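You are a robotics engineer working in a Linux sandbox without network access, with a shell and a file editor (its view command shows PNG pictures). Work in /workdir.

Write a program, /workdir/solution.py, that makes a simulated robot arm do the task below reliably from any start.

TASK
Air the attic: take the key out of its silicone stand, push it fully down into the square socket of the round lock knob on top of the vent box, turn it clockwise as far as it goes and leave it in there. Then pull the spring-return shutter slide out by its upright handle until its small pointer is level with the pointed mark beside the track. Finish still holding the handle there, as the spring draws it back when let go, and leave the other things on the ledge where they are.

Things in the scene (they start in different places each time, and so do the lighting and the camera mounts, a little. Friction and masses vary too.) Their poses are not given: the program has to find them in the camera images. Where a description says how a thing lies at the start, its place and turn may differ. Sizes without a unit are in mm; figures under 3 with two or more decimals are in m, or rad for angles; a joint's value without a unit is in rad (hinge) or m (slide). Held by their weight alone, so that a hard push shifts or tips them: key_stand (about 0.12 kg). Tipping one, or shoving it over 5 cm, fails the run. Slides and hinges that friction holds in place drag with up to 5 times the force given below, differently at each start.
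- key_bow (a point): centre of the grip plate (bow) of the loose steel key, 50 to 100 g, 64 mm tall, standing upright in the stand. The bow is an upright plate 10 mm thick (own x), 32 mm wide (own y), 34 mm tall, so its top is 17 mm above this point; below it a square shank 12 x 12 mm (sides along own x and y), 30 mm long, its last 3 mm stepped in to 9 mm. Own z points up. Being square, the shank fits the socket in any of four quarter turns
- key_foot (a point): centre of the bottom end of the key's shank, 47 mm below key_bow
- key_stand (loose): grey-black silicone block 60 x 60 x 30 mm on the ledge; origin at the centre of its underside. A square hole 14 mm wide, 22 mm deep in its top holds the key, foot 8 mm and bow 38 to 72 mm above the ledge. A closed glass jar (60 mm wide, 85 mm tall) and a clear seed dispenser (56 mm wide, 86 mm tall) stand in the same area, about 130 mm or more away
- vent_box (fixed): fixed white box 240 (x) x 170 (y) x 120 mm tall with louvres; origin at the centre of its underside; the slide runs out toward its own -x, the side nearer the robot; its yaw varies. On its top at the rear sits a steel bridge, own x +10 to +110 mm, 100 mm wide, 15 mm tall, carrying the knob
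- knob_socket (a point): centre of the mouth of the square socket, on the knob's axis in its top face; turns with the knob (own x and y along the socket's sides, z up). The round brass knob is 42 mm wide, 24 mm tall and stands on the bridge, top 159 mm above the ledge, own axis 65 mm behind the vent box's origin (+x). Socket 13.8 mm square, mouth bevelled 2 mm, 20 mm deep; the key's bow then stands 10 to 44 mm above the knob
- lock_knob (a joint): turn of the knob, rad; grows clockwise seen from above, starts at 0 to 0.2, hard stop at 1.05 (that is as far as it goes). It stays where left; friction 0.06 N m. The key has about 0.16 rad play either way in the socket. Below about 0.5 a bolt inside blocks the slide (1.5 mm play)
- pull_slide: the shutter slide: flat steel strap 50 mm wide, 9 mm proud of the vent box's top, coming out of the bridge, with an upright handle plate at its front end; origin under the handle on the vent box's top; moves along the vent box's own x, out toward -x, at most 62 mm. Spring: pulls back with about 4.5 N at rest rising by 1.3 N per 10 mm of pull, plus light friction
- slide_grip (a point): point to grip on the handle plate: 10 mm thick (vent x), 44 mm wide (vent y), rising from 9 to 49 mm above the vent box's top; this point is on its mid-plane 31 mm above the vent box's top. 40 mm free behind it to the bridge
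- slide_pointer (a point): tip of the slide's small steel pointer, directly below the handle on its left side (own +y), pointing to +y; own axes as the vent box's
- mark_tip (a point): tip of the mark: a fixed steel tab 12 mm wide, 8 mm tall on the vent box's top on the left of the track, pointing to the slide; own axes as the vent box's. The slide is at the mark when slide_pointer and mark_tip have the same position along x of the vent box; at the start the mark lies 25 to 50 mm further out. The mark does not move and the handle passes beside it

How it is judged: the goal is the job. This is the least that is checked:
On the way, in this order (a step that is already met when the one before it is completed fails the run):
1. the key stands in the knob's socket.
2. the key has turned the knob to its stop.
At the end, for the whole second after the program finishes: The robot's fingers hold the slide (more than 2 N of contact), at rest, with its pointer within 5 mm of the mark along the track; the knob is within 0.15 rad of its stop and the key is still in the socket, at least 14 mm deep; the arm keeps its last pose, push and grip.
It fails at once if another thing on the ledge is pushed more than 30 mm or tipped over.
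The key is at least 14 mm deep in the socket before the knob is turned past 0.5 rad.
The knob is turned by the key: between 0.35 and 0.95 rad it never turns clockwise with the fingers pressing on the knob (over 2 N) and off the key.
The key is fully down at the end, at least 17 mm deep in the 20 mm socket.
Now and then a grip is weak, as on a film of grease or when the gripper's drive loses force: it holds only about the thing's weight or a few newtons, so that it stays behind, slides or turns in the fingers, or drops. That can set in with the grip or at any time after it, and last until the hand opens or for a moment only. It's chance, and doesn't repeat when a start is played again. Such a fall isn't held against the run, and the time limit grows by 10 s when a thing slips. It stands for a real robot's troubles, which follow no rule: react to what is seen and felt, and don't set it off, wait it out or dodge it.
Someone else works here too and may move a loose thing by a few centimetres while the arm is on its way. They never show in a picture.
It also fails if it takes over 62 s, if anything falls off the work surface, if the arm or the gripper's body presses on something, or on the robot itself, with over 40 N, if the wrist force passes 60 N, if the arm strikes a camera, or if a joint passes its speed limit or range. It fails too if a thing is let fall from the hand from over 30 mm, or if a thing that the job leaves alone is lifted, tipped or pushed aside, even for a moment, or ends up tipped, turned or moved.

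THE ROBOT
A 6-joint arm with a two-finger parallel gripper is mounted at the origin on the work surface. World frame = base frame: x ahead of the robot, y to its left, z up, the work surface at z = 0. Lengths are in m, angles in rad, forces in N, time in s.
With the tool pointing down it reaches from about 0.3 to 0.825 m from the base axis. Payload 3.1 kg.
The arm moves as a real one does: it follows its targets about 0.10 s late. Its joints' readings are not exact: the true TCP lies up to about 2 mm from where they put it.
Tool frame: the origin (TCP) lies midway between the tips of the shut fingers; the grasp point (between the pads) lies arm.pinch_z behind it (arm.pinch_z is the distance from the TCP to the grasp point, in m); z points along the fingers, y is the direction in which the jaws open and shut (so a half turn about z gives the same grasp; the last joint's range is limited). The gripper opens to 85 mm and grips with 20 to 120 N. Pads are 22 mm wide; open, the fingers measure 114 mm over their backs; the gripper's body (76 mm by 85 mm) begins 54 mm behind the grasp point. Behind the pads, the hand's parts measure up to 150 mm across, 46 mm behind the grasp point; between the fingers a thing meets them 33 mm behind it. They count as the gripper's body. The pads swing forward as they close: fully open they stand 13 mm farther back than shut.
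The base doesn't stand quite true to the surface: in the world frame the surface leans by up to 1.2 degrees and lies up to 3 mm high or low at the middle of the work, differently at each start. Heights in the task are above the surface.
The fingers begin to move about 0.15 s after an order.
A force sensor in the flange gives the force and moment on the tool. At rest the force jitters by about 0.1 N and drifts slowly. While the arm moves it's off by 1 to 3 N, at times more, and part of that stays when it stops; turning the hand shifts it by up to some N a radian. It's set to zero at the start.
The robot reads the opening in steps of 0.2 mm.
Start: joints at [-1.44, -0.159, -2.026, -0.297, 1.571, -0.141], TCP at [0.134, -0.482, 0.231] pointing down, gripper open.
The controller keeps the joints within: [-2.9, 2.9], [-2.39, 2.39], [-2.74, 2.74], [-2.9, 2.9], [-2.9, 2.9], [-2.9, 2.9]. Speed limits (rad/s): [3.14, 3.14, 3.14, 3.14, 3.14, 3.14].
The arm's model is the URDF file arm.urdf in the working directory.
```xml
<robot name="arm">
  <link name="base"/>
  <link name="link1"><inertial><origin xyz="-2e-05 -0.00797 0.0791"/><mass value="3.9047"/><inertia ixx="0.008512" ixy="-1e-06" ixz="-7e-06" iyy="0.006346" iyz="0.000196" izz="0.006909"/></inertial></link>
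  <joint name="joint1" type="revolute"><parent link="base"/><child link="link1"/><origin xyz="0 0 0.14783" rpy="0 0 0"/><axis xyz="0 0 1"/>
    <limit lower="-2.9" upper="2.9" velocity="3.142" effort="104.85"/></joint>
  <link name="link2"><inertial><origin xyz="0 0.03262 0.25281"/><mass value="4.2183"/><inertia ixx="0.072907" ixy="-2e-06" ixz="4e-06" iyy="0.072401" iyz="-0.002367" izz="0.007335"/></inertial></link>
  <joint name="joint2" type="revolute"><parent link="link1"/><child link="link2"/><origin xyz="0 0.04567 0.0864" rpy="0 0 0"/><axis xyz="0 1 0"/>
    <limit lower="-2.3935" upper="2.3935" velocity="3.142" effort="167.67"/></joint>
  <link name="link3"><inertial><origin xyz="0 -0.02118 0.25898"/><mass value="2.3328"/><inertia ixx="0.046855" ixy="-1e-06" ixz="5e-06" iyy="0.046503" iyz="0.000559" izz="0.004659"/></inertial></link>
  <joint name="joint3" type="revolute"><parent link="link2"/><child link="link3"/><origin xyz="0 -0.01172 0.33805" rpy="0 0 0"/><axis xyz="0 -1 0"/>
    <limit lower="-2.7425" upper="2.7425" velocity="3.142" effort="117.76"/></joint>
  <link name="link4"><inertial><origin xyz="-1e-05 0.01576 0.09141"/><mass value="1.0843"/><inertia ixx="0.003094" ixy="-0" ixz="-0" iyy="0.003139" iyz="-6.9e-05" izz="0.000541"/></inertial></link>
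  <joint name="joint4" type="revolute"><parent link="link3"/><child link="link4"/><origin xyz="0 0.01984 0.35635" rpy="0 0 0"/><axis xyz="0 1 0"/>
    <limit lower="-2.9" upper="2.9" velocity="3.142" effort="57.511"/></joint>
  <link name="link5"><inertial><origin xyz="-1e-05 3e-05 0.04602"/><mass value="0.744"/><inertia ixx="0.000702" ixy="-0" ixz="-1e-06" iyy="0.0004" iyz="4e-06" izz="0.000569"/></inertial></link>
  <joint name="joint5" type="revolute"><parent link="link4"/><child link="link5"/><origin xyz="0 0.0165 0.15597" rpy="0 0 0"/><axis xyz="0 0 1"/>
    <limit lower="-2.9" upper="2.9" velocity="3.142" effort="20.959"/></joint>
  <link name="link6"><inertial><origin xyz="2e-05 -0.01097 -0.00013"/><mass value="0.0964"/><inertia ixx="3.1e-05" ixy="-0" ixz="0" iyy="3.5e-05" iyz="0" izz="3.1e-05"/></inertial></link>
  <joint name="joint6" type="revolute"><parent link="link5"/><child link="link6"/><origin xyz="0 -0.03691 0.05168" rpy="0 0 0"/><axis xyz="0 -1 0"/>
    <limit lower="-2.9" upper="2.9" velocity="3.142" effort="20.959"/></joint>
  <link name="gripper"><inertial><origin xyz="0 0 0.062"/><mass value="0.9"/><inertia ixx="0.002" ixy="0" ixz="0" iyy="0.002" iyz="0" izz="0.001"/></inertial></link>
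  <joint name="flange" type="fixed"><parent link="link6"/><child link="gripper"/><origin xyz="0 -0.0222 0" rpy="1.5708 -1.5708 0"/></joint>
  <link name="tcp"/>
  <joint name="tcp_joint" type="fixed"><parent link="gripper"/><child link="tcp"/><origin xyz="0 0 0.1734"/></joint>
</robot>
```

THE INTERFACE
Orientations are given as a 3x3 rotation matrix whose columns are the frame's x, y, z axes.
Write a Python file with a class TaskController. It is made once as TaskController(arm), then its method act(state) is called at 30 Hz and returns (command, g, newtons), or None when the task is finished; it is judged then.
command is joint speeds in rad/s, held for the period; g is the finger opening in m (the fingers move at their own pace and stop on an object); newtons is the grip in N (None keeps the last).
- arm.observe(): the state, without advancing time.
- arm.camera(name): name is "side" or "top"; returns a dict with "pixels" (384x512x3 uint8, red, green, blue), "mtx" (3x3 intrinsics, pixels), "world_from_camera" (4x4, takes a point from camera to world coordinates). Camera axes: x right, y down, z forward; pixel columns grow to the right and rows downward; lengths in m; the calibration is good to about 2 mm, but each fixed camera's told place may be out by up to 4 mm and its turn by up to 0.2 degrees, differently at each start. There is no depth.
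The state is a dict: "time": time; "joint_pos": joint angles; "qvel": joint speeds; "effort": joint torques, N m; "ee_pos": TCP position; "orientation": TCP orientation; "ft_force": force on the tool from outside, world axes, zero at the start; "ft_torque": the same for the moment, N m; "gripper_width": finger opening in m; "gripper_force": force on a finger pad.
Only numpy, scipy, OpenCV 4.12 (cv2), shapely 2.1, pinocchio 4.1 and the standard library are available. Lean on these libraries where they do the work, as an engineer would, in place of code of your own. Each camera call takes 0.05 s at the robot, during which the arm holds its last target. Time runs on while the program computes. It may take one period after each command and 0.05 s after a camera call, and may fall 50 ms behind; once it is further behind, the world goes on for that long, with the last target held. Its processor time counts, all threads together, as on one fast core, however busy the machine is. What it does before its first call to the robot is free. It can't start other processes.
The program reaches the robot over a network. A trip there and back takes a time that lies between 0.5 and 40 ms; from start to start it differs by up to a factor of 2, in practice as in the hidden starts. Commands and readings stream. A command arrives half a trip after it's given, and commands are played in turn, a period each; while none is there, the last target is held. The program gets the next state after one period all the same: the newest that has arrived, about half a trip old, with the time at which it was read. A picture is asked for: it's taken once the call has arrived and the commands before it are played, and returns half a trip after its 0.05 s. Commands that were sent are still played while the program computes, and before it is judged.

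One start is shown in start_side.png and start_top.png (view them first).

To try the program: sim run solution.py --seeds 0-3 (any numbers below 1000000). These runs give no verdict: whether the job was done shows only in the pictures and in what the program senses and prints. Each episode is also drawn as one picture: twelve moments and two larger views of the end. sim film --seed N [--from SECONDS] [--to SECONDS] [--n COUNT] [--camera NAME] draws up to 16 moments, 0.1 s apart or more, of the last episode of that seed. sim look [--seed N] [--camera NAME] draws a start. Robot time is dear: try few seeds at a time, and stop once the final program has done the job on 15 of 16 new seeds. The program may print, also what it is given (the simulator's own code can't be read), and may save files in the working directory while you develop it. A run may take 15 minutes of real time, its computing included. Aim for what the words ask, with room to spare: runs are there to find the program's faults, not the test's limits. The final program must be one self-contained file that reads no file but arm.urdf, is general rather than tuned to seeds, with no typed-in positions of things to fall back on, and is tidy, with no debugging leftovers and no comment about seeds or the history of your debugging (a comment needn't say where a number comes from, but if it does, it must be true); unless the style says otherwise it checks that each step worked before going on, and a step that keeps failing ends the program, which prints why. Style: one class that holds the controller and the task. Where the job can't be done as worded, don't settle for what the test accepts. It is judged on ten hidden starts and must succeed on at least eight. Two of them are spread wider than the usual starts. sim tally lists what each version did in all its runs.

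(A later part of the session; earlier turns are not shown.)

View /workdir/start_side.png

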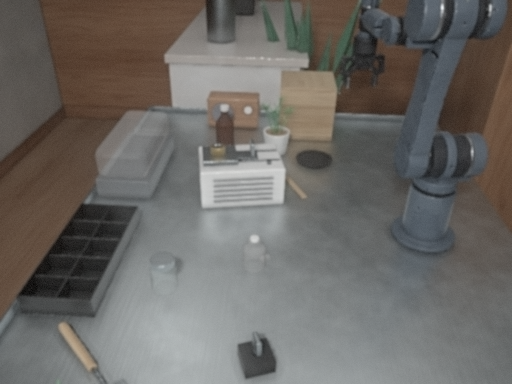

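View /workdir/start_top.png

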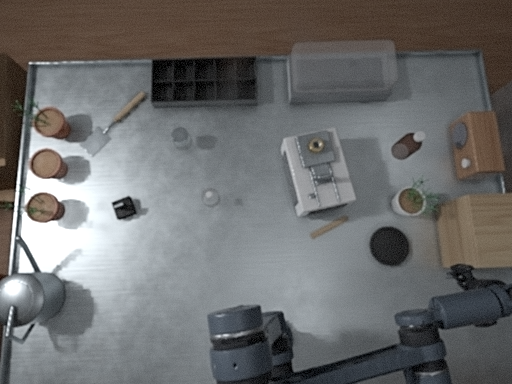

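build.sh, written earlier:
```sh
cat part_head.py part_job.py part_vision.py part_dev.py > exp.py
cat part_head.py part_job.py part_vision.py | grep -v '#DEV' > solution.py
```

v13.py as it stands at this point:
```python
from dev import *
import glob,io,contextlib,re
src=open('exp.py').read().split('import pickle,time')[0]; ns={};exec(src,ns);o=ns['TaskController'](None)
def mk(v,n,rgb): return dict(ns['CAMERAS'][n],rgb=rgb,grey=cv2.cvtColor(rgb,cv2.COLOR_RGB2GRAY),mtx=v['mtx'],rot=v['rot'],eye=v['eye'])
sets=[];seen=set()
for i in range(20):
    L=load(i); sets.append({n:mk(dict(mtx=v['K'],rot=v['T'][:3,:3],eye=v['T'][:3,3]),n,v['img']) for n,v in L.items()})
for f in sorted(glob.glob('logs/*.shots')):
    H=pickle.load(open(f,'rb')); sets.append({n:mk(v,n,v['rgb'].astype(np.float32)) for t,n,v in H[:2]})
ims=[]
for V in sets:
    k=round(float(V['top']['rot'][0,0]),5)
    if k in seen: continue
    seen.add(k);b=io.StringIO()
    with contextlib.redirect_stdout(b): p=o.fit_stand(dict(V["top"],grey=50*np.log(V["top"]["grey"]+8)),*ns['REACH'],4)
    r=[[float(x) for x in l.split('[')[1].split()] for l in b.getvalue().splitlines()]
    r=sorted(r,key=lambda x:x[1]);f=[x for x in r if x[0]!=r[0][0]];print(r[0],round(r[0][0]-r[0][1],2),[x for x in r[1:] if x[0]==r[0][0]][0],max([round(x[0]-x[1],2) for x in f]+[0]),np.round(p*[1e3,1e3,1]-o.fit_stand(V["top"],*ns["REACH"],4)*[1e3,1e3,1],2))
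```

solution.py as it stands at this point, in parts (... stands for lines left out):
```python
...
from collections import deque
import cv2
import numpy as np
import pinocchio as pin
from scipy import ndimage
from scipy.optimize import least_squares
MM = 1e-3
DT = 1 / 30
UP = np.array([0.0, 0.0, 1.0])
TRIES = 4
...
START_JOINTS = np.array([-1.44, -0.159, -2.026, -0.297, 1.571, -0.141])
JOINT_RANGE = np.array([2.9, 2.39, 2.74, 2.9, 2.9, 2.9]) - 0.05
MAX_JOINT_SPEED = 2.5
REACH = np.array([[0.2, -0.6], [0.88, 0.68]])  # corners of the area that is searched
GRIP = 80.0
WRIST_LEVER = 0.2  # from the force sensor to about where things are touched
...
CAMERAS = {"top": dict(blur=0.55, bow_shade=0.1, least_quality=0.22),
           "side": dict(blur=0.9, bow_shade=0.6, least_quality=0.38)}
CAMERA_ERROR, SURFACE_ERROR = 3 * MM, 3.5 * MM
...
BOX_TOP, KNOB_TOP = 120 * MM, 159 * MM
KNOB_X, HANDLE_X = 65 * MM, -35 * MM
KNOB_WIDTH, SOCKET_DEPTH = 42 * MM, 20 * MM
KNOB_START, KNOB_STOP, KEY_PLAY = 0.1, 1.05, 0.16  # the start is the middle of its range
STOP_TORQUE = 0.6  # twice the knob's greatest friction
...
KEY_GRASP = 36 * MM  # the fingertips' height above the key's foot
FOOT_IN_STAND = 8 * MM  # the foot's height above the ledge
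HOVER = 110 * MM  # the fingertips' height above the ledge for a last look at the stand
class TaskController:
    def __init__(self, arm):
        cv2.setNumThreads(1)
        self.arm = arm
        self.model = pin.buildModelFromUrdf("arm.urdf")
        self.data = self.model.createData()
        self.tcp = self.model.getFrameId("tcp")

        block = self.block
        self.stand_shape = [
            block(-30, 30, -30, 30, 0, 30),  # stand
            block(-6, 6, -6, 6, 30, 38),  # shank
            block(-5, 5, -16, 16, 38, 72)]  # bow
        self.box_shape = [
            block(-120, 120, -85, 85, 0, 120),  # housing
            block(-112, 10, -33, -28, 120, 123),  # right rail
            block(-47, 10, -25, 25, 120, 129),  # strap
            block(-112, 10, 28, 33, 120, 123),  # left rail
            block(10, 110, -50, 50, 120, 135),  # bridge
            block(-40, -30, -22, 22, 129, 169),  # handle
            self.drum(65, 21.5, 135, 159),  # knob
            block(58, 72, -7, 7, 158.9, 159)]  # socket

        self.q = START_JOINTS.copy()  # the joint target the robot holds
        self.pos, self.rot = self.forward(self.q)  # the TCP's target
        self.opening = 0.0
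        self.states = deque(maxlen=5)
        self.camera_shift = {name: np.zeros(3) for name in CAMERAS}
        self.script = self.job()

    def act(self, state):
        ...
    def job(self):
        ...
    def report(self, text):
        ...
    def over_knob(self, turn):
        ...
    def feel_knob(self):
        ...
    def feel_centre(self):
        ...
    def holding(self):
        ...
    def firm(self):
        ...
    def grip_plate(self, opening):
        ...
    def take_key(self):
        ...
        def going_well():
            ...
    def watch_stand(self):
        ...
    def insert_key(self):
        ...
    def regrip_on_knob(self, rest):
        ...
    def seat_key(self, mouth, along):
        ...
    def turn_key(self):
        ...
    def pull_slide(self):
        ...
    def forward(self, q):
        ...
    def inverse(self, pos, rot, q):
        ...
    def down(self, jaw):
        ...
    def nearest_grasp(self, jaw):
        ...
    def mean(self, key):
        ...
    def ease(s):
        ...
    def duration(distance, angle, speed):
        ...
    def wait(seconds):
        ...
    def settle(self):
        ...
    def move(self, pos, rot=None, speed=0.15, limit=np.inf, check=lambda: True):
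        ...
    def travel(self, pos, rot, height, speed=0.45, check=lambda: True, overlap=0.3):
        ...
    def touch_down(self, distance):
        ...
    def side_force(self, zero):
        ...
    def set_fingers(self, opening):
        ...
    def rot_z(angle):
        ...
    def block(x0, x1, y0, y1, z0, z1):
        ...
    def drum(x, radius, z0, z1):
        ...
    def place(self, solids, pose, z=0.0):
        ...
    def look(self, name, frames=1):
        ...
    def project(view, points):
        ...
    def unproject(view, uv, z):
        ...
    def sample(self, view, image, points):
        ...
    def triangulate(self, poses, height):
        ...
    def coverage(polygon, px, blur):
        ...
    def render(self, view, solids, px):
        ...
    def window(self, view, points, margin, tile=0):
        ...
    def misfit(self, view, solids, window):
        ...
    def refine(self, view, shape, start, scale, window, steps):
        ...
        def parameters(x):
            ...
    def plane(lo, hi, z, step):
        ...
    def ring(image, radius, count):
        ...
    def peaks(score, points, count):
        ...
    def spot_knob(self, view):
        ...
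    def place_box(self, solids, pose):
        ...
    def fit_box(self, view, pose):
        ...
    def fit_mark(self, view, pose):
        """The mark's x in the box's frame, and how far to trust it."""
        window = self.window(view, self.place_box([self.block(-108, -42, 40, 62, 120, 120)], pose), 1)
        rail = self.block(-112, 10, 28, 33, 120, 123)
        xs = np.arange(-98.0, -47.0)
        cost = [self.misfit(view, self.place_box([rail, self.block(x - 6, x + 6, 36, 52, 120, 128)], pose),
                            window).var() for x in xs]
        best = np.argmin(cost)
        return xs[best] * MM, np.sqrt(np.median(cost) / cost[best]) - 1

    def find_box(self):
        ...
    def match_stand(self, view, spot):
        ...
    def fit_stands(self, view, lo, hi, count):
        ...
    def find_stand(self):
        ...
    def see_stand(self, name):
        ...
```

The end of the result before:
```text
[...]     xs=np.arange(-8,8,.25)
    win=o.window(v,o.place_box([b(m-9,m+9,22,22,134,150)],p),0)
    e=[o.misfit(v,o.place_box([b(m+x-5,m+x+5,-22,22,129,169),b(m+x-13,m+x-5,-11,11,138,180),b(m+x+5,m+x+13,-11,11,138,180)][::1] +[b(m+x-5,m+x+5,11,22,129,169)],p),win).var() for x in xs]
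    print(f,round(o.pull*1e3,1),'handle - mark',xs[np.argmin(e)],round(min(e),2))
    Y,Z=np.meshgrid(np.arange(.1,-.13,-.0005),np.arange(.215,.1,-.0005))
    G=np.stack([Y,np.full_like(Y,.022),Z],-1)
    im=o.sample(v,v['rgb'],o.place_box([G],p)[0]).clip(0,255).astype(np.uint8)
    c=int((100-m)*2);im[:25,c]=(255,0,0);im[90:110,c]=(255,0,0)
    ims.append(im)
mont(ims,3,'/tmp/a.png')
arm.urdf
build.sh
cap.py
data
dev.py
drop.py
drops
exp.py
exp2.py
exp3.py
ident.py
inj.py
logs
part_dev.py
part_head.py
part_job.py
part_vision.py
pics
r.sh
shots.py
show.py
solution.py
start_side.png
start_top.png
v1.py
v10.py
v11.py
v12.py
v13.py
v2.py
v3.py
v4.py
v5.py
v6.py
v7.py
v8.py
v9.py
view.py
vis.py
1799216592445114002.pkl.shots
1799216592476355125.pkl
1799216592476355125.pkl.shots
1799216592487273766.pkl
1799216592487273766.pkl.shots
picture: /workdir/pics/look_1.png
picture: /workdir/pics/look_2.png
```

```bash
cd /workdir && cat cap.py dev.py; python -c "
import cv2
for i in (1,2):
    im=cv2.imread(f'pics/look_{i}.png');print(im.shape)
"; cat part_dev.py; ls data | head -3
```

```text
import numpy as np, pickle, time, os
class TaskController:
    def __init__(s, arm):
        s.arm=arm
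    def act(s, st):
        d={'side':[], 'top':[]}
        for i in range(4):
            for n in d: d[n].append(s.arm.camera(n))
        pickle.dump(d, open('data/c%d.pkl'%time.time_ns(),'wb'))
        return None
import pickle,cv2,numpy as np
def load(i):
    d=pickle.load(open(f'data/s{i}.pkl','rb'))
    return {n:dict(img=np.mean([c['pixels'] for c in d[n]],0).astype(np.float32),K=d[n][0]['mtx'],T=d[n][0]['world_from_camera']) for n in d}
def proj(v,P):
    c=(np.asarray(P)-v['T'][:3,3])@v['T'][:3,:3]; u=c@v['K'].T; return u[...,:2]/u[...,2:]
def samp(v,P,interp=cv2.INTER_CUBIC):
    u=proj(v,P).astype(np.float32); return cv2.remap(v['img'],u[...,0],u[...,1],interp)
def grid(xs,ys,z):
    X,Y=np.meshgrid(xs,ys,indexing='ij'); return np.stack([X,Y,X*0+z],-1)
def Rz(a): c,s=np.cos(a),np.sin(a); return np.array([[c,-s,0],[s,c,0],[0,0,1]])
def mont(ims,n,f):
    ims=[np.clip(i,0,255).astype(np.uint8) for i in ims]
    while len(ims)%n: ims.append(ims[0]*0)
    m=np.vstack([np.hstack(ims[r:r+n]) for r in range(0,len(ims),n)])
    cv2.imwrite(f,m[:,:,::-1] if m.ndim==3 else m)
(384, 512, 3)
(384, 512, 3)

import pickle,time
np.set_printoptions(suppress=True,precision=4,linewidth=200)
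Base=TaskController
class TaskController(Base):
    tag='start';dev_offset=np.zeros(3)
    def __init__(s,arm):
        s.log=[];s.shots=[];s.name='logs/%d.pkl'%time.time_ns()
        super().__init__(arm)
    def look(s,name,frames=1):
        v=super().look(name,frames); s.shots.append((s.state['time'],name,{k:(x.astype(np.float16) if k=='rgb' else x) for k,x in v.items() if k!='grey'})); return v
    def job(s):
        yield from super().job()
    def act(s,state):
        r=super().act(state)
        g=s.script;names=[]
        while g is not None and g.gi_frame is not None: names.append(g.gi_code.co_name); g=g.gi_yieldfrom
        s.log.append(dict(state,pos=s.pos.copy(),rot=s.rot.copy(),q=s.q.copy(),tag=s.tag,stack='/'.join(names[2:]),op=s.opening))
        if r is None or len(s.log)%10==0: pickle.dump(s.log,open(s.name,'wb'))
        if r is None: pickle.dump(s.shots,open(s.name+'.shots','wb')); print(s.name)
        return r
box.pkl
s0.pkl
s1.pkl
```

```bash
cd /workdir && sim run cap.py --seeds 100 | head -3; f=$(ls data/c*.pkl | tail -1); mv $f data/s100.pkl
cat > v14.py <<'E'
from dev import *
import solution as S,sys
o=S.TaskController(None)
ims=[]
for i in sys.argv[1:]:
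    L=load(i)
    o.views={n:dict(S.CAMERAS[n],rgb=v['img'],grey=cv2.cvtColor(v['img'],cv2.COLOR_RGB2GRAY),mtx=v['K'],rot=v['T'][:3,:3],eye=v['T'][:3,3]) for n,v in L.items()}
    o.find_box()
    print(i,round(o.pull*1e3,1),{n:(p.round(4),np.round(o.fit_mark(o.views[n],p),3)) for n,p in o.box_poses.items()})
    for n,p in o.box_poses.items():
        v=o.views[n]
        k=4
        X,Y=np.meshgrid(np.arange(.125,-.125,-.001/k*1.5),np.arange(-.09,.09,.001/k*1.5))
        G=np.stack([X,Y,X*0+.125],-1)
        uv=o.project(v,o.place_box([G],p)[0]).astype(np.float32)
        im=cv2.remap(v['rgb'],uv,None,cv2.INTER_CUBIC)
        im=np.ascontiguousarray((im/im.max()*255).clip(0,255).astype(np.uint8))
        for x,c in ((-35,(0,255,0)),(-35-o.pull*1e3,(255,0,0)),(-60,(0,0,255)),(10,(0,255,0)),(110,(0,255,0)),(-120,(0,255,0)),(120,(0,255,0))):
            u=int((125-x)*k/1.5); im[400:,u]=c; im[:60,u]=c
        ims.append(im)
mont(ims,2,'/tmp/a.png')
E
python v14.py 100
```

View /tmp/a.png

```text
seed 100: ran (1.71 s)
  peaks (forces smoothed over 0.04 s; joint_speed as a share of its limit): {'wrist_N': 0.04, 'joint_speed': 0.0}
1 run
100 21.2 {'top': (array([ 0.5657, -0.1171, -0.2707]), array([-0.057,  0.762])), 'side': (array([ 0.5702, -0.1052, -0.2497]), array([-0.056,  2.574]))}
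```

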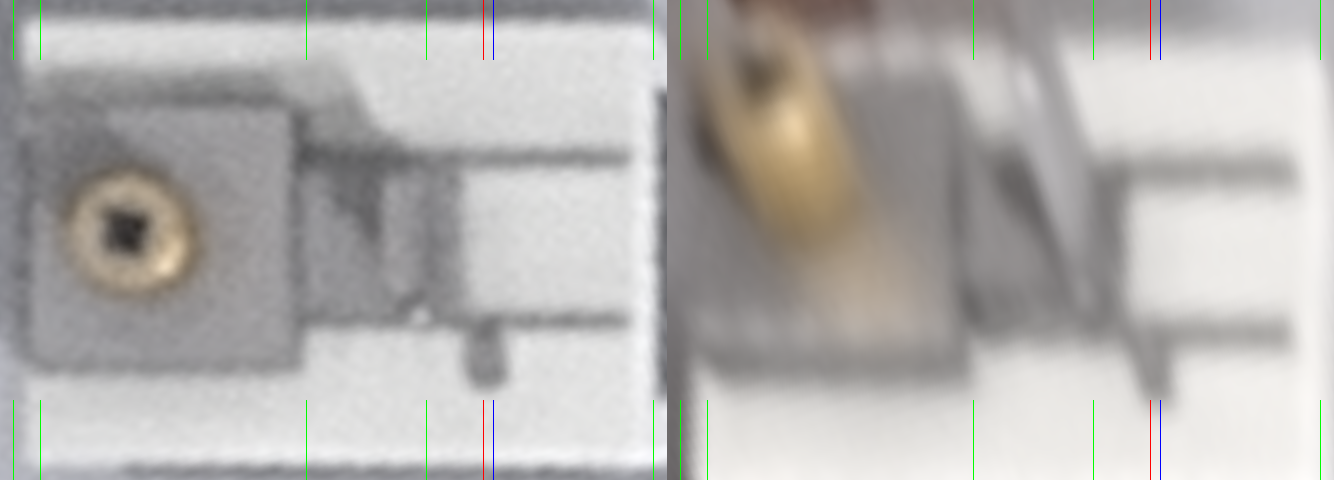

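```bash
cd /workdir && cat > allsets.py <<'E'
from dev import *
import glob
import solution as S
def mk(v,n,rgb): return dict(S.CAMERAS[n],rgb=rgb,grey=cv2.cvtColor(rgb,cv2.COLOR_RGB2GRAY),mtx=v['mtx'],rot=v['rot'],eye=v['eye'])
sets=[];seen=set();_s=[]
for i in list(range(20))+[int(f[6:-4]) for f in sorted(glob.glob('data/s1??.pkl'))]:
    L=load(i); _s.append({n:mk(dict(mtx=v['K'],rot=v['T'][:3,:3],eye=v['T'][:3,3]),n,v['img']) for n,v in L.items()})
for f in sorted(glob.glob('logs/*.shots')):
    H=pickle.load(open(f,'rb')); _s.append({n:mk(v,n,v['rgb'].astype(np.float32)) for t,n,v in H[:2]})
for V in _s:
    k=round(float(V['top']['rot'][0,0]),5)
    if k not in seen: seen.add(k);sets.append(V)
E
cat > v15.py <<'E'
from allsets import *
o=S.TaskController(None)
R=[]
for i,V in enumerate(sets):
    o.views=V;o.find_box()
    m={n:o.fit_mark(V[n],p) for n,p in o.box_poses.items()}
    R.append((round(o.pull*1e3,1),i,[(round(-35-a*1e3),round(b,1)) for a,b in m.values()],round(o.box_yaw,2),o.socket.round(3)))
for r in sorted(R,key=lambda r:r[0]): print(*r)
pickle.dump(None,open('/tmp/x','wb'))
E
python v15.py | sed 's/np.float64//g'
```

```text
21.2 20 [(22, (0.8)), (21, (2.6))] -0.26 [ 0.569 -0.116  0.156]
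21.4 8 [(20, (0.5)), (22, (1.1))] -0.06 [ 0.577 -0.07   0.16 ]
24.7 28 [(24, (1.1)), (25, (2.3))] -0.1 [ 0.537 -0.126  0.159]
26.0 1 [(26, (1.1)), (26, (3.7))] -0.28 [ 0.578 -0.086  0.158]
27.0 19 [(25, (0.6)), (28, (1.2))] -0.27 [ 0.587 -0.168  0.158]
27.4 32 [(26, (0.3)), (28, (0.8))] -0.16 [ 0.622 -0.242  0.164]
28.6 27 [(28, (1.0)), (29, (1.4))] 0.15 [ 0.63  -0.138  0.157]
29.0 21 [(29, (1.1)), (29, (1.3))] -0.14 [ 0.557 -0.066  0.161]
29.9 17 [(29, (0.8)), (31, (0.6))] -0.27 [ 0.61  -0.077  0.161]
30.6 25 [(29, (0.5)), (31, (2.1))] 0.24 [ 0.623 -0.117  0.161]
31.3 4 [(32, (1.1)), (31, (2.6))] -0.24 [ 0.63  -0.174  0.158]
31.4 31 [(31, (1.8)), (32, (1.4))] -0.1 [ 0.56  -0.144  0.161]
31.5 3 [(33, (1.2)), (31, (3.4))] -0.24 [ 0.672 -0.179  0.156]
31.5 23 [(30, (1.1)), (32, (3.2))] -0.23 [ 0.602 -0.144  0.16 ]
32.0 29 [(32, (1.3)), (32, (3.6))] -0.13 [ 0.607 -0.193  0.157]
32.3 9 [(33, (1.0)), (32, (1.9))] 0.17 [ 0.595 -0.087  0.156]
33.0 30 [(33, (0.8)), (33, (0.6))] -0.02 [ 0.544 -0.207  0.162]
34.2 10 [(35, (0.9)), (34, (4.1))] -0.2 [ 0.607 -0.095  0.156]
34.3 15 [(35, (0.6)), (34, (1.2))] -0.27 [ 0.603 -0.006  0.157]
35.0 14 [(35, (1.2)), (35, (1.4))] 0.23 [ 0.543 -0.19   0.161]
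35.6 22 [(35, (1.0)), (36, (1.5))] 0.1 [ 0.673 -0.055  0.157]
36.0 12 [(35, (0.8)), (37, (0.8))] 0.06 [ 0.602 -0.139  0.161]
40.0 18 [(40, (1.3)), (40, (3.9))] -0.27 [ 0.628 -0.071  0.161]
43.1 16 [(41, (1.9)), (44, (4.7))] -0.07 [ 0.649 -0.094  0.161]
44.3 11 [(45, (1.0)), (44, (2.4))] -0.28 [ 0.654 -0.247  0.159]
44.4 24 [(43, (0.7)), (45, (1.6))] 0.19 [ 0.613 -0.195  0.161]
44.8 0 [(44, (0.9)), (45, (2.7))] 0.27 [ 0.559 -0.132  0.159]
44.8 6 [(44, (0.4)), (45, (1.2))] 0.24 [ 0.6   -0.089  0.159]
47.0 7 [(47, (0.9)), (47, (3.2))] -0.15 [ 0.62  -0.064  0.158]
47.3 5 [(47, (0.9)), (48, (0.4))] 0.04 [ 0.654 -0.211  0.161]
48.2 13 [(47, (0.4)), (51, (0.2))] -0.14 [ 0.643 -0.197  0.158]
48.5 2 [(48, (1.1)), (49, (1.0))] -0.12 [0.628 0.018 0.157]
49.0 26 [(49, (1.2)), (49, (1.3))] -0.05 [ 0.573 -0.104  0.159]
```

```bash
cd /workdir && cat > v16.py <<'E'
from allsets import *
o=S.TaskController(None)
A={};k=8
for i,V in enumerate(sets):
    o.views=V;o.find_box()
    for n,p in o.box_poses.items():
        v=V[n]
        for tag,x0 in (('handle',-.035),('mark',-.035-o.pull)):
            X,Y=np.meshgrid(x0+np.arange(.03,-.03,-.001/k),np.arange(.0,.065,.001/k))
            G=np.stack([X,Y,X*0+.128],-1)
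            uv=o.project(v,o.place_box([G],p)[0]).astype(np.float32)
            im=cv2.remap(v['grey'],uv,None,cv2.INTER_CUBIC); im/=np.percentile(im,95)
            e=o.rot_z(-p[2])@(v['eye']-np.r_[p[:2],.128])-[x0-.065,.04,0]
            if tag=='handle' and o.pull<.030: continue
            if tag=='mark' and o.pull<.030: continue
            A.setdefault((n,tag),[]).append((im,e[:2]/e[2]))
ims=[]
for key,l in A.items():
    print(key,len(l),np.mean([b for a,b in l],0),np.std([b for a,b in l],0))
    im=np.mean([a for a,b in l],0); im=(im-im.min())/np.ptp(im)*255
    im=np.dstack([im]*3); im[::4,30*k]=(255,0,0)
    for d in (-6,6): im[::8,(30+d)*k]=(0,255,0)
    ims.append(im)
mont(ims,2,'/tmp/a.png')
E
python v16.py
```

View /tmp/a.png

```text
('top', 'handle') 24 [-0.24431276  0.11522281] [0.05786472 0.09201842]
('top', 'mark') 24 [-0.2097679   0.11522281] [0.05814104 0.09201842]
('side', 'handle') 24 [-0.23610312  1.73735633] [0.36217408 0.16071655]
('side', 'mark') 24 [-0.17373242  1.73735633] [0.36341168 0.16071655]
```

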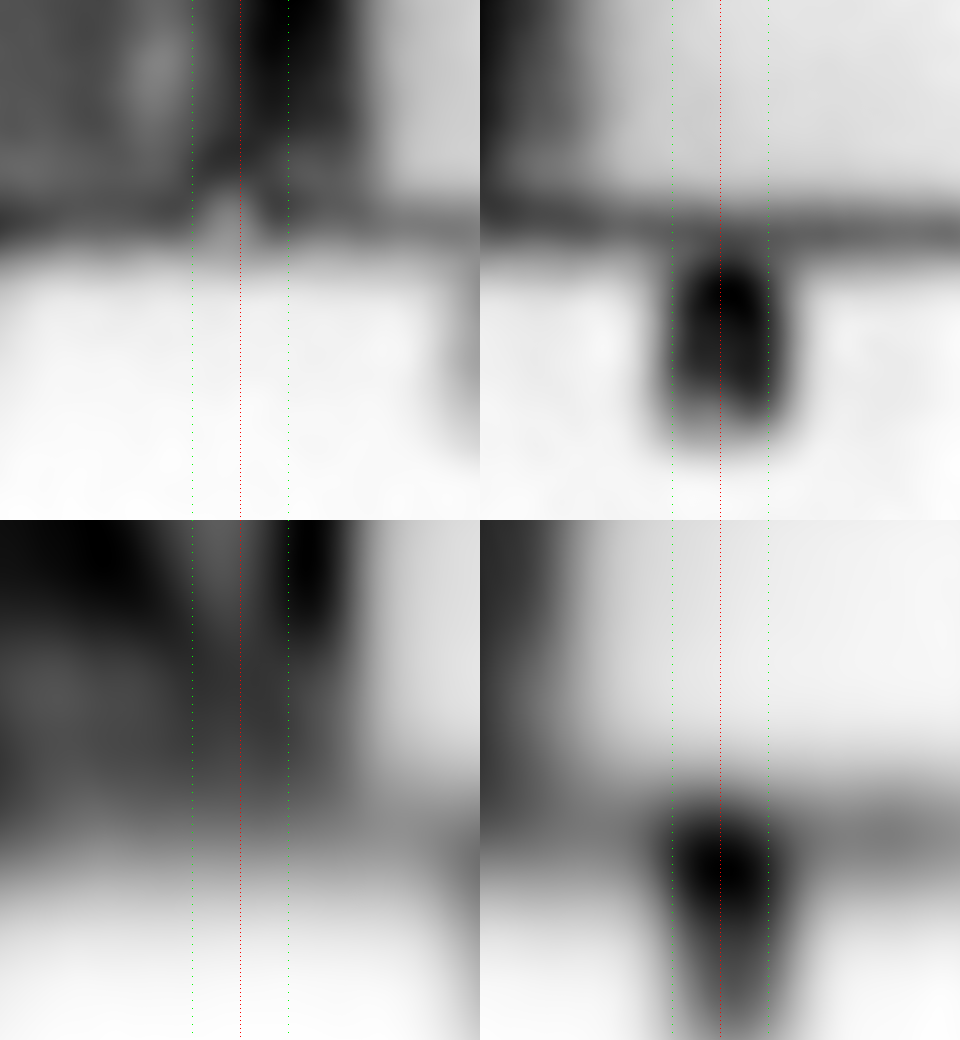

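```bash
cd /workdir && cat > v17.py <<'E'
from allsets import *
o=S.TaskController(None);b=o.block
R=[]
def local(v,p,pts,shape=None):
    win=o.window(v,o.place_box([pts],p),0)
    xs=np.arange(-6,6.01,.25)
    c=[o.misfit(v,o.place_box([s+[x*1e-3,0,0] for s in (shape or o.box_shape)],p),win).var() for x in xs]
    return xs[np.argmin(c)]
for i,V in enumerate(sets):
    o.views=V;o.find_box();r=[i,o.pull*1e3]
    for n,p in o.box_poses.items():
        v=V[n]
        m=o.fit_mark(v,p)[0]*1e3
        xs=m+np.arange(-4,4.01,.25)
        win=o.window(v,o.place_box([b(m-14,m+14,40,60,120,120)],p),1)
        c=[o.misfit(v,o.place_box([b(-112,10,28,33,120,123),b(x-6,x+6,36,52,120,128)],p),win).var() for x in xs]
        r+=[local(v,p,o.drum(65,28,150,159)),local(v,p,b(0,20,36,48,120,130)),local(v,p,b(-60,-42,-18,18,122,127)),local(v,p,b(-122,-100,-40,40,120,121)),-35-xs[np.argmin(c)]]
    R.append(r)
R=np.array(R);np.set_printoptions(suppress=True,precision=1,linewidth=200)
print('i pull | top knob bridge strap rail pull | side ...')
print(R[np.argsort(R[:,1])]);print(R.mean(0),R.std(0),sep='\n')
E
python v17.py
```

```text
i pull | top knob bridge strap rail pull | side ...
[[20.  21.2  1.8  2.2 -2.5 -0.8 21.5  6.   4.  -0.2  0.8 21. ]
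 [ 8.  21.4  1.8  2.2 -3.2 -1.  20.   4.8  3.  -1.8 -1.  21.8]
 [28.  24.7  1.2  1.8 -2.8 -0.5 24.3  6.   2.2 -1.2  0.2 25. ]
 [ 1.  26.   2.8 -0.5 -1.5 -0.8 26.   1.2  3.8  0.2  0.2 26.2]
 [19.  27.   0.   1.  -6.   1.  25.2  4.2  1.  -6.   2.  27.5]
 [32.  27.4  0.   1.5 -6.   1.5 26.2  2.2 -0.5 -3.   2.2 27.5]
 [27.  28.6  0.2  1.  -4.8  0.5 28.   0.8  1.5 -4.2  1.2 29.2]
 [21.  29.   1.2  1.2 -3.8 -0.8 29.   2.   0.2 -2.  -0.2 28.5]
 [17.  29.9  0.5  1.  -6.   1.2 28.5  3.  -0.2 -4.5  0.2 30.5]
 [25.  30.6  0.2  0.8 -6.   1.  29.   6.  -1.  -5.2  1.5 30.8]
 [ 4.  31.3  1.   2.2 -3.8 -0.5 32.2  6.   3.5 -1.8  0.5 31.2]
 [31.  31.4  1.8  2.5 -2.   0.  30.8  1.8  2.  -2.5 -1.  32. ]
 [23.  31.5  2.8  3.2 -2.  -0.5 30.2  4.5  3.2 -1.5 -1.2 32. ]
 [ 3.  31.5  0.   2.5 -2.8 -1.2 33.5  3.5  4.5 -2.2  1.  31.5]
 [29.  32.   2.2  3.  -1.2  0.2 31.8  6.   2.2 -0.8  0.5 31.8]
 [ 9.  32.3  0.8  0.5 -6.   1.  32.5  1.   0.5 -6.   2.8 31.8]
 [30.  33.  -0.5  0.8 -6.   0.  33.2 -1.   2.2 -6.   0.5 33.5]
 [10.  34.2  1.5  2.  -2.2 -0.5 34.8  0.8  3.2 -2.2 -0.2 33.8]
 [15.  34.3 -0.8  0.2 -6.   1.  34.5 -0.8  1.8 -6.   3.5 33.8]
 [14.  35.   0.   0.5 -6.   1.2 34.8 -4.2 -0.5 -3.5  0.5 35.2]
 [22.  35.6  2.5  3.2 -1.5 -0.8 35.   5.2  2.8 -2.   0.2 35.8]
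 [12.  36.   0.   0.  -6.   1.2 34.8 -5.5 -1.  -3.8  1.5 36.8]
 [18.  40.   1.5  1.8 -1.8  0.  39.5  3.2  3.8 -2.2 -1.  40.5]
 [16.  43.1  1.2  2.2 -1.2 -0.8 41.5  0.   3.  -2.2 -1.8 43.8]
 [11.  44.3  0.8  1.  -3.5  0.  45.   4.2  2.8 -3.5  1.2 43.8]
 [24.  44.4  2.2  1.2 -6.  -0.2 42.5  0.2  0.8 -1.8  0.2 45. ]
 [ 0.  44.8  0.2  0.  -5.5  2.  44.  -6.   0.2 -5.8  0.2 44.8]
 [ 6.  44.8  0.8  0.  -4.8  0.2 43.8 -0.2  1.2 -4.   0.8 45. ]
 [ 7.  47.   2.2  3.  -2.2 -0.5 46.5  0.2  4.  -2.2 -0.5 47. ]
 [ 5.  47.3  1.   1.  -5.2  0.  47.5 -0.5  2.5 -2.5  1.2 47.5]
 [13.  48.2  0.   0.2 -6.   1.2 47.2 -6.   3.2 -5.   2.5 52. ]
 [ 2.  48.5  0.2 -2.5 -4.8  1.5 48.2 -1.   1.5 -5.2  2.  49. ]
 [26.  49.  -1.   0.8 -6.   1.8 49.2  0.8  2.  -6.   2.  48.8]]
[16.  35.3  0.9  1.3 -4.1  0.2 34.9  1.5  1.9 -3.2  0.7 35.6]
[9.5 8.1 1.  1.2 1.8 0.9 8.2 3.4 1.5 1.8 1.2 8.3]
```

```bash
cd /workdir && cat > v18.py <<'E'
from allsets import *
import sys
o=S.TaskController(None)
ims=[]
for i in map(int,sys.argv[1:]):
    o.views=V=sets[i];o.find_box()
    for n,p in o.box_poses.items():
        v=V[n];k=2.5
        X,Y=np.meshgrid(np.arange(.13,-.13,-.001/k),np.arange(-.03,.09,.001/k))
        G=np.stack([X,Y,X*0+.122],-1)
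        uv=o.project(v,o.place_box([G],p)[0]).astype(np.float32)
        im=cv2.remap(v['rgb'],uv,None,cv2.INTER_CUBIC)
        im=np.ascontiguousarray((im/im.max()*255).clip(0,255).astype(np.uint8))
        for x,c in ((-35,(0,255,0)),(-47,(0,0,255)),(-35-o.pull*1e3,(255,0,0)),(10,(0,255,0)),(110,(0,255,0)),(-120,(0,255,0)),(-112,(0,0,255)),(120,(0,255,0))):
            u=int((130-x)*k); im[::5,u]=c
        cv2.putText(im,str(i),(5,20),0,.7,(255,255,0),2)
        ims.append(im)
mont(ims,2,'/tmp/a.png')
E
python v18.py 30 15 22 8
```

View /tmp/a.png

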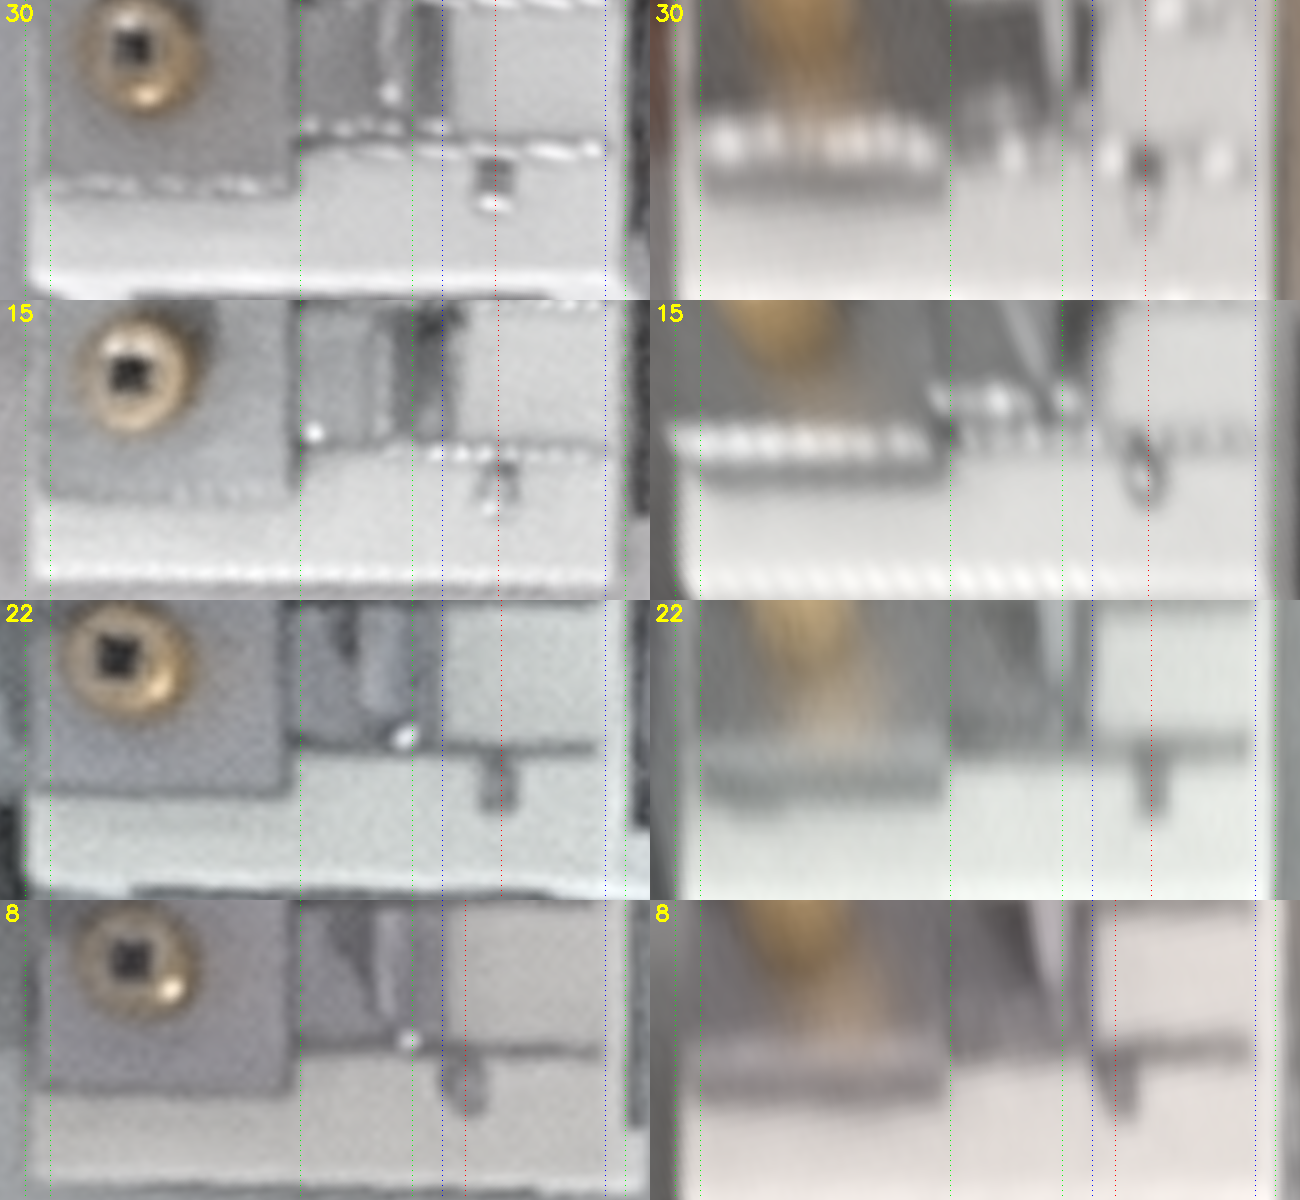

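```bash
cd /workdir && cat > v19.py <<'E'
from allsets import *
from scipy.optimize import least_squares
o=S.TaskController(None);b=o.block
def shape(P):
    sf,re,r0,r1,rh=P
    return [b(-120,120,-85,85,0,120),b(re,10,-r1,-r0,120,120+rh),b(sf,10,-25,25,120,129),b(re,10,r0,r1,120,120+rh),b(10,110,-50,50,120,135),b(-40,-30,-22,22,129,169),o.drum(65,21.5,135,159),b(58,72,-7,7,158.9,159)]
P=np.array([-47,-112,28,33,3.])
poses=[]
for V in sets:
    o.views=V;o.find_box();poses.append(dict(o.box_poses))
for it in range(4):
    o.box_shape=shape(P);W=[]
    for V,ps in zip(sets,poses):
        for n in ps:
            ps[n]=o.fit_box(V[n],o.fit_box(V[n],ps[n]))
            sol=o.place_box(o.box_shape,ps[n])
            W.append((n,V[n],ps[n],o.window(V[n],np.vstack([sol[0][1],sol[-1][1]]),4,12)))
    for cam in ('top','side',None):
        f=lambda x:np.concatenate([o.misfit(v,o.place_box(shape(P+x-1),p),w) for n,v,p,w in W if cam in (n,None)])
        r=least_squares(f,np.ones(5),diff_step=.1,loss='soft_l1',f_scale=.25,max_nfev=6)
        print(it,cam,(P+r.x-1).round(2),round(r.cost,1))
    P=P+r.x-1
E
time python v19.py
```

```text
0 top [ -50.6  -113.76   25.89   35.11   16.8 ] 9775.7
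0 side [ -50.34 -113.5    26.94   37.04    4.44] 4993.0
0 None [ -50.48 -113.37   25.7    36.27    4.78] 14885.8
1 top [ -50.81 -114.75   25.78   35.18   18.07] 9730.1
1 side [ -50.29 -113.53   24.12   36.62    4.18] 4972.8
1 None [ -50.58 -113.69   25.41   36.56    5.04] 14836.6
2 top [ -50.81 -114.93   25.75   35.21   18.39] 9727.5
2 side [ -50.28 -113.53   24.08   36.62    4.37] 4982.6
2 None [ -50.58 -113.73   25.35   36.64    5.16] 14848.4
3 top [ -50.81 -114.9    25.74   35.22   18.47] 9725.9
3 side [ -50.27 -113.54   24.13   36.6     4.46] 4983.4
3 None [ -50.58 -113.73   25.33   36.67    5.21] 14848.1

real	2m36.685s
user	2m58.263s
sys	0m0.773s
```

```bash
cd /workdir && cp solution.py /tmp/sol_v12.py && grep -n "\-112\|\-47" part_*.py && sed -i 's/block(-112, 10, -33, -28, 120, 123)/block(-113, 10, -35, -26, 120, 124)/; s/block(-112, 10, 28, 33, 120, 123)/block(-113, 10, 26, 35, 120, 124)/; s/block(-47, 10, -25, 25, 120, 129)/block(-50, 10, -25, 25, 120, 129)/' part_*.py && sh build.sh && diff /tmp/sol_v12.py solution.py; sed -i 's/b(-112,10,28,33,120,123)/b(-113,10,26,35,120,124)/' v17.py; python v17.py; python v16.py
```

View /tmp/a.png

```text
part_head.py:62:            block(-112, 10, -33, -28, 120, 123),  # right rail
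part_head.py:63:            block(-47, 10, -25, 25, 120, 129),  # strap
part_head.py:64:            block(-112, 10, 28, 33, 120, 123),  # left rail
part_vision.py:177:        rail = self.block(-112, 10, 28, 33, 120, 123)
part_vision.py:178:        xs = np.arange(-98.0, -47.0)
62,64c62,64
<             block(-112, 10, -33, -28, 120, 123),  # right rail
<             block(-47, 10, -25, 25, 120, 129),  # strap
<             block(-112, 10, 28, 33, 120, 123),  # left rail
---
>             block(-113, 10, -35, -26, 120, 124),  # right rail
>             block(-50, 10, -25, 25, 120, 129),  # strap
>             block(-113, 10, 26, 35, 120, 124),  # left rail
658c658
<         rail = self.block(-112, 10, 28, 33, 120, 123)
---
>         rail = self.block(-113, 10, 26, 35, 120, 124)
i pull | top knob bridge strap rail pull | side ...
[[20.  21.2  1.8  2.   0.2 -0.8 21.5  6.   4.   2.8  2.2 21.2]
 [ 8.  21.4  1.5  2.  -0.2 -1.  20.2  4.5  2.5  1.   0.  22. ]
 [28.  24.7  1.   1.2  0.2 -0.5 24.5  6.   2.   1.5  0.2 25. ]
 [ 1.  26.8  2.8  3.   1.2 -0.8 26.   1.   3.2  2.8  1.2 27.2]
 [19.  27.1  0.   1.   0.   0.8 25.2  3.8  0.8 -6.   2.  27.5]
 [32.  27.4  0.   1.2 -5.8  1.5 26.5  1.5 -0.8 -0.8  1.8 28. ]
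 [27.  28.6  0.2  0.8 -2.   0.2 28.2  0.5  1.2 -1.2  1.2 29.5]
 [21.  29.5  0.8  0.8 -1.  -0.8 29.5  1.8  0.   1.5 -0.2 28.8]
 [17.  29.9  0.5  0.5 -6.   0.8 28.8  2.5  0.  -2.   0.5 30.5]
 [25.  30.6  0.   0.5 -6.   0.8 29.2  6.  -1.5 -0.8  1.5 31. ]
 [31.  31.5  1.5  2.2  1.  -0.2 31.2  6.   1.8  0.8 -0.8 32. ]
 [23.  31.7  2.5  3.   1.2 -0.5 30.8  4.2  3.   1.8 -0.5 32.5]
 [29.  32.   2.2  2.8  1.8  0.  32.   6.   2.   2.   0.8 32. ]
 [ 4.  32.3  0.8  2.  -0.8 -0.8 32.5  5.8  3.2  1.5  1.  31.8]
 [ 9.  32.4  0.5  0.8 -4.   1.5 32.5  1.   0.2  0.8  3.  31.8]
 [ 3.  32.6  0.   2.2  0.2 -0.5 33.8  3.5  5.   4.   1.8 31.8]
 [30.  33.5 -0.5  0.5 -2.8  0.  33.2 -1.2  2.  -0.2  0.2 33.8]
 [10.  34.2  1.2  2.   1.  -0.5 35.   0.8  3.   1.5  0.2 34.2]
 [15.  34.3 -0.5  0.2 -3.   1.  34.8 -1.2  1.8 -6.   3.5 34. ]
 [14.  35.   0.   0.2 -6.   1.2 35.  -4.5 -0.8 -0.8  0.8 35.2]
 [22.  35.6  2.5  2.8  1.8  0.2 35.   5.   2.5  0.8  0.2 36. ]
 [12.  36.   0.   0.5 -4.8  1.2 34.8 -6.  -1.  -0.8  1.5 36.8]
 [18.  40.7  0.8  1.5  1.5 -0.2 40.   3.2  3.5  1.8  0.  41. ]
 [16.  43.4  1.   2.2  1.8 -0.8 42.  -0.2  2.8  0.8 -1.2 44.5]
 [24.  43.6  2.   1.2 -3.  -0.5 42.5  0.2  1.5  0.8  0.5 44.8]
 [11.  44.3  0.5  1.  -0.5  0.2 45.   4.2  2.8  1.2  1.8 44.2]
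 [ 0.  44.8  0.2  0.5 -2.5  2.  44.2 -6.   0.  -0.8  0.5 45. ]
 [ 6.  44.8 -0.2 -0.2 -1.5  0.2 44.  -0.2  1.   0.   0.8 45. ]
 [ 7.  47.   2.2  2.5  0.8 -0.5 46.8  0.   4.   2.   0.2 47. ]
 [ 5.  48.   0.5  1.  -2.8  0.  47.5 -1.   2.   0.5  1.2 47.8]
 [13.  48.8 -0.2  0.2 -0.8  1.2 47.5 -6.   3.2 -2.5  2.5 52. ]
 [ 2.  48.9  0.2  1.  -1.   1.8 48.2 -1.2  1.2 -3.8  2.  49.5]
 [26.  49.5 -1.2  0.2 -2.   1.5 49.8  0.8  2.  -2.8  2.  49.2]]
[16.  35.5  0.7  1.3 -1.3  0.2 35.1  1.4  1.8  0.   1.  35.8]
[9.5 8.2 1.  0.9 2.4 0.9 8.2 3.5 1.6 2.3 1.1 8.3]
('top', 'handle') 24 [-0.24463284  0.11480568] [0.057743   0.09245776]
('top', 'mark') 24 [-0.20989177  0.11480568] [0.05784996 0.09245776]
('side', 'handle') 24 [-0.23801223  1.73541909] [0.36621156 0.16146923]
('side', 'mark') 24 [-0.17528971  1.73541909] [0.36715335 0.16146923]
grep: warning: stray \ before -
```

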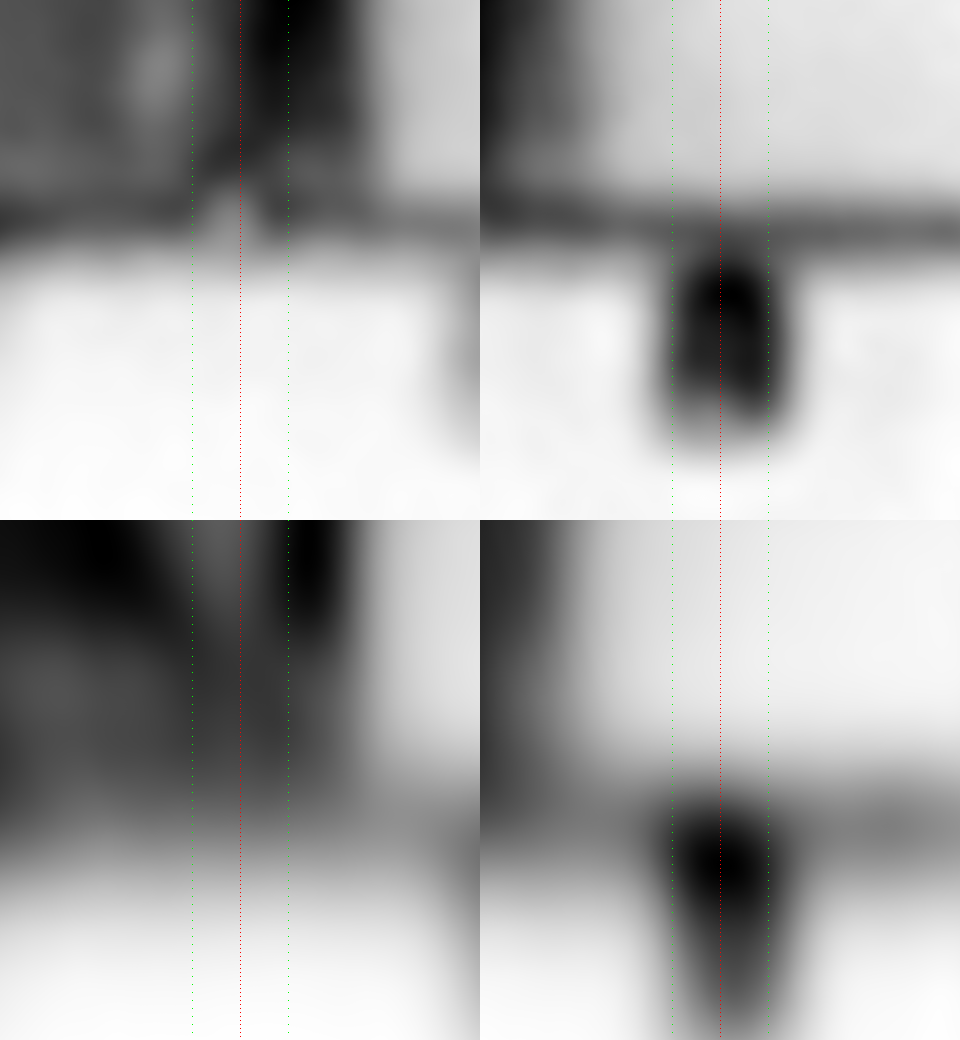

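```bash
cd /workdir && cat > v20.py <<'E'
from allsets import *
o=S.TaskController(None);b=o.block
R=[]
def local(v,p,pts,margin,tile,shape=None):
    win=o.window(v,np.vstack([s.reshape(-1,3) for s in o.place_box(pts,p)]),margin,tile)
    q,_=o.refine(v,lambda x:o.place_box(shape or o.box_shape,np.r_[x,p[2]]),p[:2],[3e-3,3e-3],win,8)
    return (o.rot_z(-p[2])[:2,:2]@(q-p[:2]))[0]*1e3
B=o.box_shape
for i,V in enumerate(sets):
    o.views=V;o.find_box();r=[i,o.pull*1e3]
    for n,p in o.box_poses.items():
        v=V[n]
        m=o.fit_mark(v,p)[0]*1e3
        xs=m+np.arange(-4,4.01,.25)
        win=o.window(v,o.place_box([b(m-14,m+14,40,60,120,120)],p),1)
        c=[o.misfit(v,o.place_box([b(-113,10,26,35,120,124),b(x-6,x+6,36,52,120,128)],p),win).var() for x in xs]
        r+=[-35-xs[np.argmin(c)],local(v,p,[o.drum(65,15,159,159)],0,0),local(v,p,[B[6]],2,0),local(v,p,[b(10,100,-50,50,120,135),B[6]],2,0),local(v,p,[b(10,100,-50,50,120,135),B[6]],2,8),local(v,p,[b(-40,100,-50,50,120,135),B[6]],1,8)]
    R.append(r)
R=np.array(R);np.set_printoptions(suppress=True,precision=1,linewidth=200)
print('i pull | top pull socket knob bridge0 bridge8 all8 | side ...')
print(R[np.argsort(R[:,1])]);print(R.mean(0),R.std(0),sep='\n')
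print('agreement none',np.std(R[:,2]-R[:,8]).round(2))
for a in range(3,8):
    print([ (round(float(np.mean(d:=R[:,2]+R[:,a]-R[:,8]-R[:,c])),1),round(float(np.std(d)),2)) for c in range(9,14)])
np.save('/tmp/R.npy',R)
E
python v20.py
```

```text
i pull | top pull socket knob bridge0 bridge8 all8 | side ...
[[20.  21.2 21.5  2.4  1.6  2.5  2.2  2.  21.2  2.5  7.6  4.9  2.7  3.2]
 [ 8.  21.4 20.2  2.5  2.1  1.7  2.1  1.5 22.   3.3  4.7  2.4  1.6  1.3]
 [28.  24.7 24.5  1.3  1.   2.   1.2  1.  25.   4.   4.7  4.8  3.8  1.8]
 [ 1.  26.8 26.   3.5  2.2  3.1  3.1  2.9 27.2  0.1  4.1  3.8  3.7  2.3]
 [19.  27.1 25.2  0.4 -0.7  0.5  0.1  0.1 27.5  1.2  0.7 -0.5  1.1  1.1]
 [32.  27.4 26.5  1.  -0.  -0.3  0.9  0.7 28.   0.8  0.4  4.2 -1.   0.7]
 [27.  28.6 28.2  0.6 -0.2 -0.3 -0.1 -0.  29.5  2.3  0.8 -2.2 -2.4 -1.4]
 [21.  29.5 29.5  1.   0.9  1.2  1.2  1.1 28.8  1.1  2.2  3.   1.6  1.3]
 [17.  29.9 28.8  0.9 -0.1  0.4  0.3  0.2 30.5  0.8  4.4  5.6 -0.1  0.5]
 [25.  30.6 29.2 -1.  -0.6  0.5  0.3  0.3 31.  -1.7  2.6 -0.3 -0.5 -1. ]
 [31.  31.5 31.2  2.1  1.5  2.1  1.6  1.3 32.  -3.   3.5  1.7  1.   0.8]
 [23.  31.7 30.8  3.5  2.8  3.4  3.   3.  32.5  5.9  4.3  4.3  3.4  3.1]
 [29.  32.  32.   2.8  2.   2.6  2.8  2.8 32.   2.   4.2  2.4  1.3  1.9]
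 [ 4.  32.3 32.5  1.7  0.9  1.6  1.6  1.3 31.8  2.7  3.3  2.5  2.   2. ]
 [ 9.  32.4 32.5  0.7  0.4 -0.7  0.4  0.6 31.8  0.3 -0.9 -1.   0.1  0.9]
 [ 3.  32.6 33.8  0.9 -0.7  1.1  0.9  1.  31.8  0.8  4.1  6.1  4.1  3.3]
 [30.  33.5 33.2 -0.6 -0.8  0.1 -0.1 -0.4 33.8 -1.4 -1.4  0.8  0.2 -0.1]
 [10.  34.2 35.   1.5  1.1  2.3  1.9  1.9 34.2  0.3  1.7  2.7  2.2  2. ]
 [15.  34.3 34.8  0.5 -0.8 -0.3  0.3  0.3 34.  -1.9 -4.4 -1.3 -1.6  0.4]
 [14.  35.  35.   0.2 -0.3 -0.9  0.  -0.1 35.2 -0.7 -5.5 -1.1  0.2 -1.5]
 [22.  35.6 35.   3.4  2.5  3.4  3.6  3.4 36.  -0.2  3.4  2.6 -0.2  1. ]
 [12.  36.  34.8  0.2 -1.  -1.3 -0.1 -0.2 36.8 -2.7 -4.3 -0.6 -0.  -0.2]
 [18.  40.7 40.   1.   0.2  1.2  0.2  1.  41.   2.4  4.1  4.6  1.7  2.4]
 [16.  43.4 42.   2.2  1.   2.4  2.1  2.1 44.5  0.8  1.5  2.8  2.8  0.7]
 [24.  43.6 42.5  2.3  1.6  1.1  1.5  1.5 44.8  1.2  0.4 -0.1  0.2  0.3]
 [11.  44.3 45.   1.5  0.4  1.3  1.4  1.3 44.2  1.2  4.9  4.9  3.4  3. ]
 [ 0.  44.8 44.2  0.7  0.1 -1.4 -0.3 -0.  45.  -0.1 -0.7 -0.7  0.6 -0.5]
 [ 6.  44.8 44.   0.6 -0.4  0.6  0.7  0.8 45.  -2.2  0.1  0.1 -0.4 -0.3]
 [ 7.  47.  46.8  2.6  2.   2.4  2.1  1.9 47.   3.2  3.3  4.1  3.2  2.7]
 [ 5.  48.  47.5  0.9  0.5  0.9  1.3  1.1 47.8 -1.   0.2  1.7 -0.2 -0.2]
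 [13.  48.8 47.5  0.3 -1.2 -0.  -0.   0.1 52.   0.6  1.7  2.1 -0.6  0.6]
 [ 2.  48.9 48.2  1.  -0.2 -1.5 -1.3 -1.5 49.5  0.  -2.9  2.8 -1.5 -0.6]
 [26.  49.5 49.8 -0.3 -2.1 -2.1 -0.9 -0.3 49.2  1.2  2.2  1.  -0.4  0. ]]
[16.  35.5 35.1  1.3  0.5  0.9  1.   1.  35.8  0.7  1.7  2.1  1.   1. ]
[9.5 8.2 8.2 1.1 1.2 1.5 1.2 1.1 8.3 1.9 3.  2.2 1.7 1.3]
agreement none 1.28
[(-0.2, 2.13), (-1.1, 2.74), (-1.5, 2.15), (-0.4, 1.58), (-0.4, 1.3)]
[(-1.0, 2.19), (-1.9, 2.76), (-2.3, 2.28), (-1.2, 1.64), (-1.2, 1.45)]
[(-0.6, 2.31), (-1.5, 2.45), (-1.9, 2.11), (-0.8, 1.49), (-0.8, 1.37)]
[(-0.5, 2.31), (-1.4, 2.69), (-1.8, 2.24), (-0.7, 1.59), (-0.7, 1.39)]
[(-0.5, 2.27), (-1.4, 2.69), (-1.8, 2.25), (-0.7, 1.59), (-0.7, 1.35)]
```

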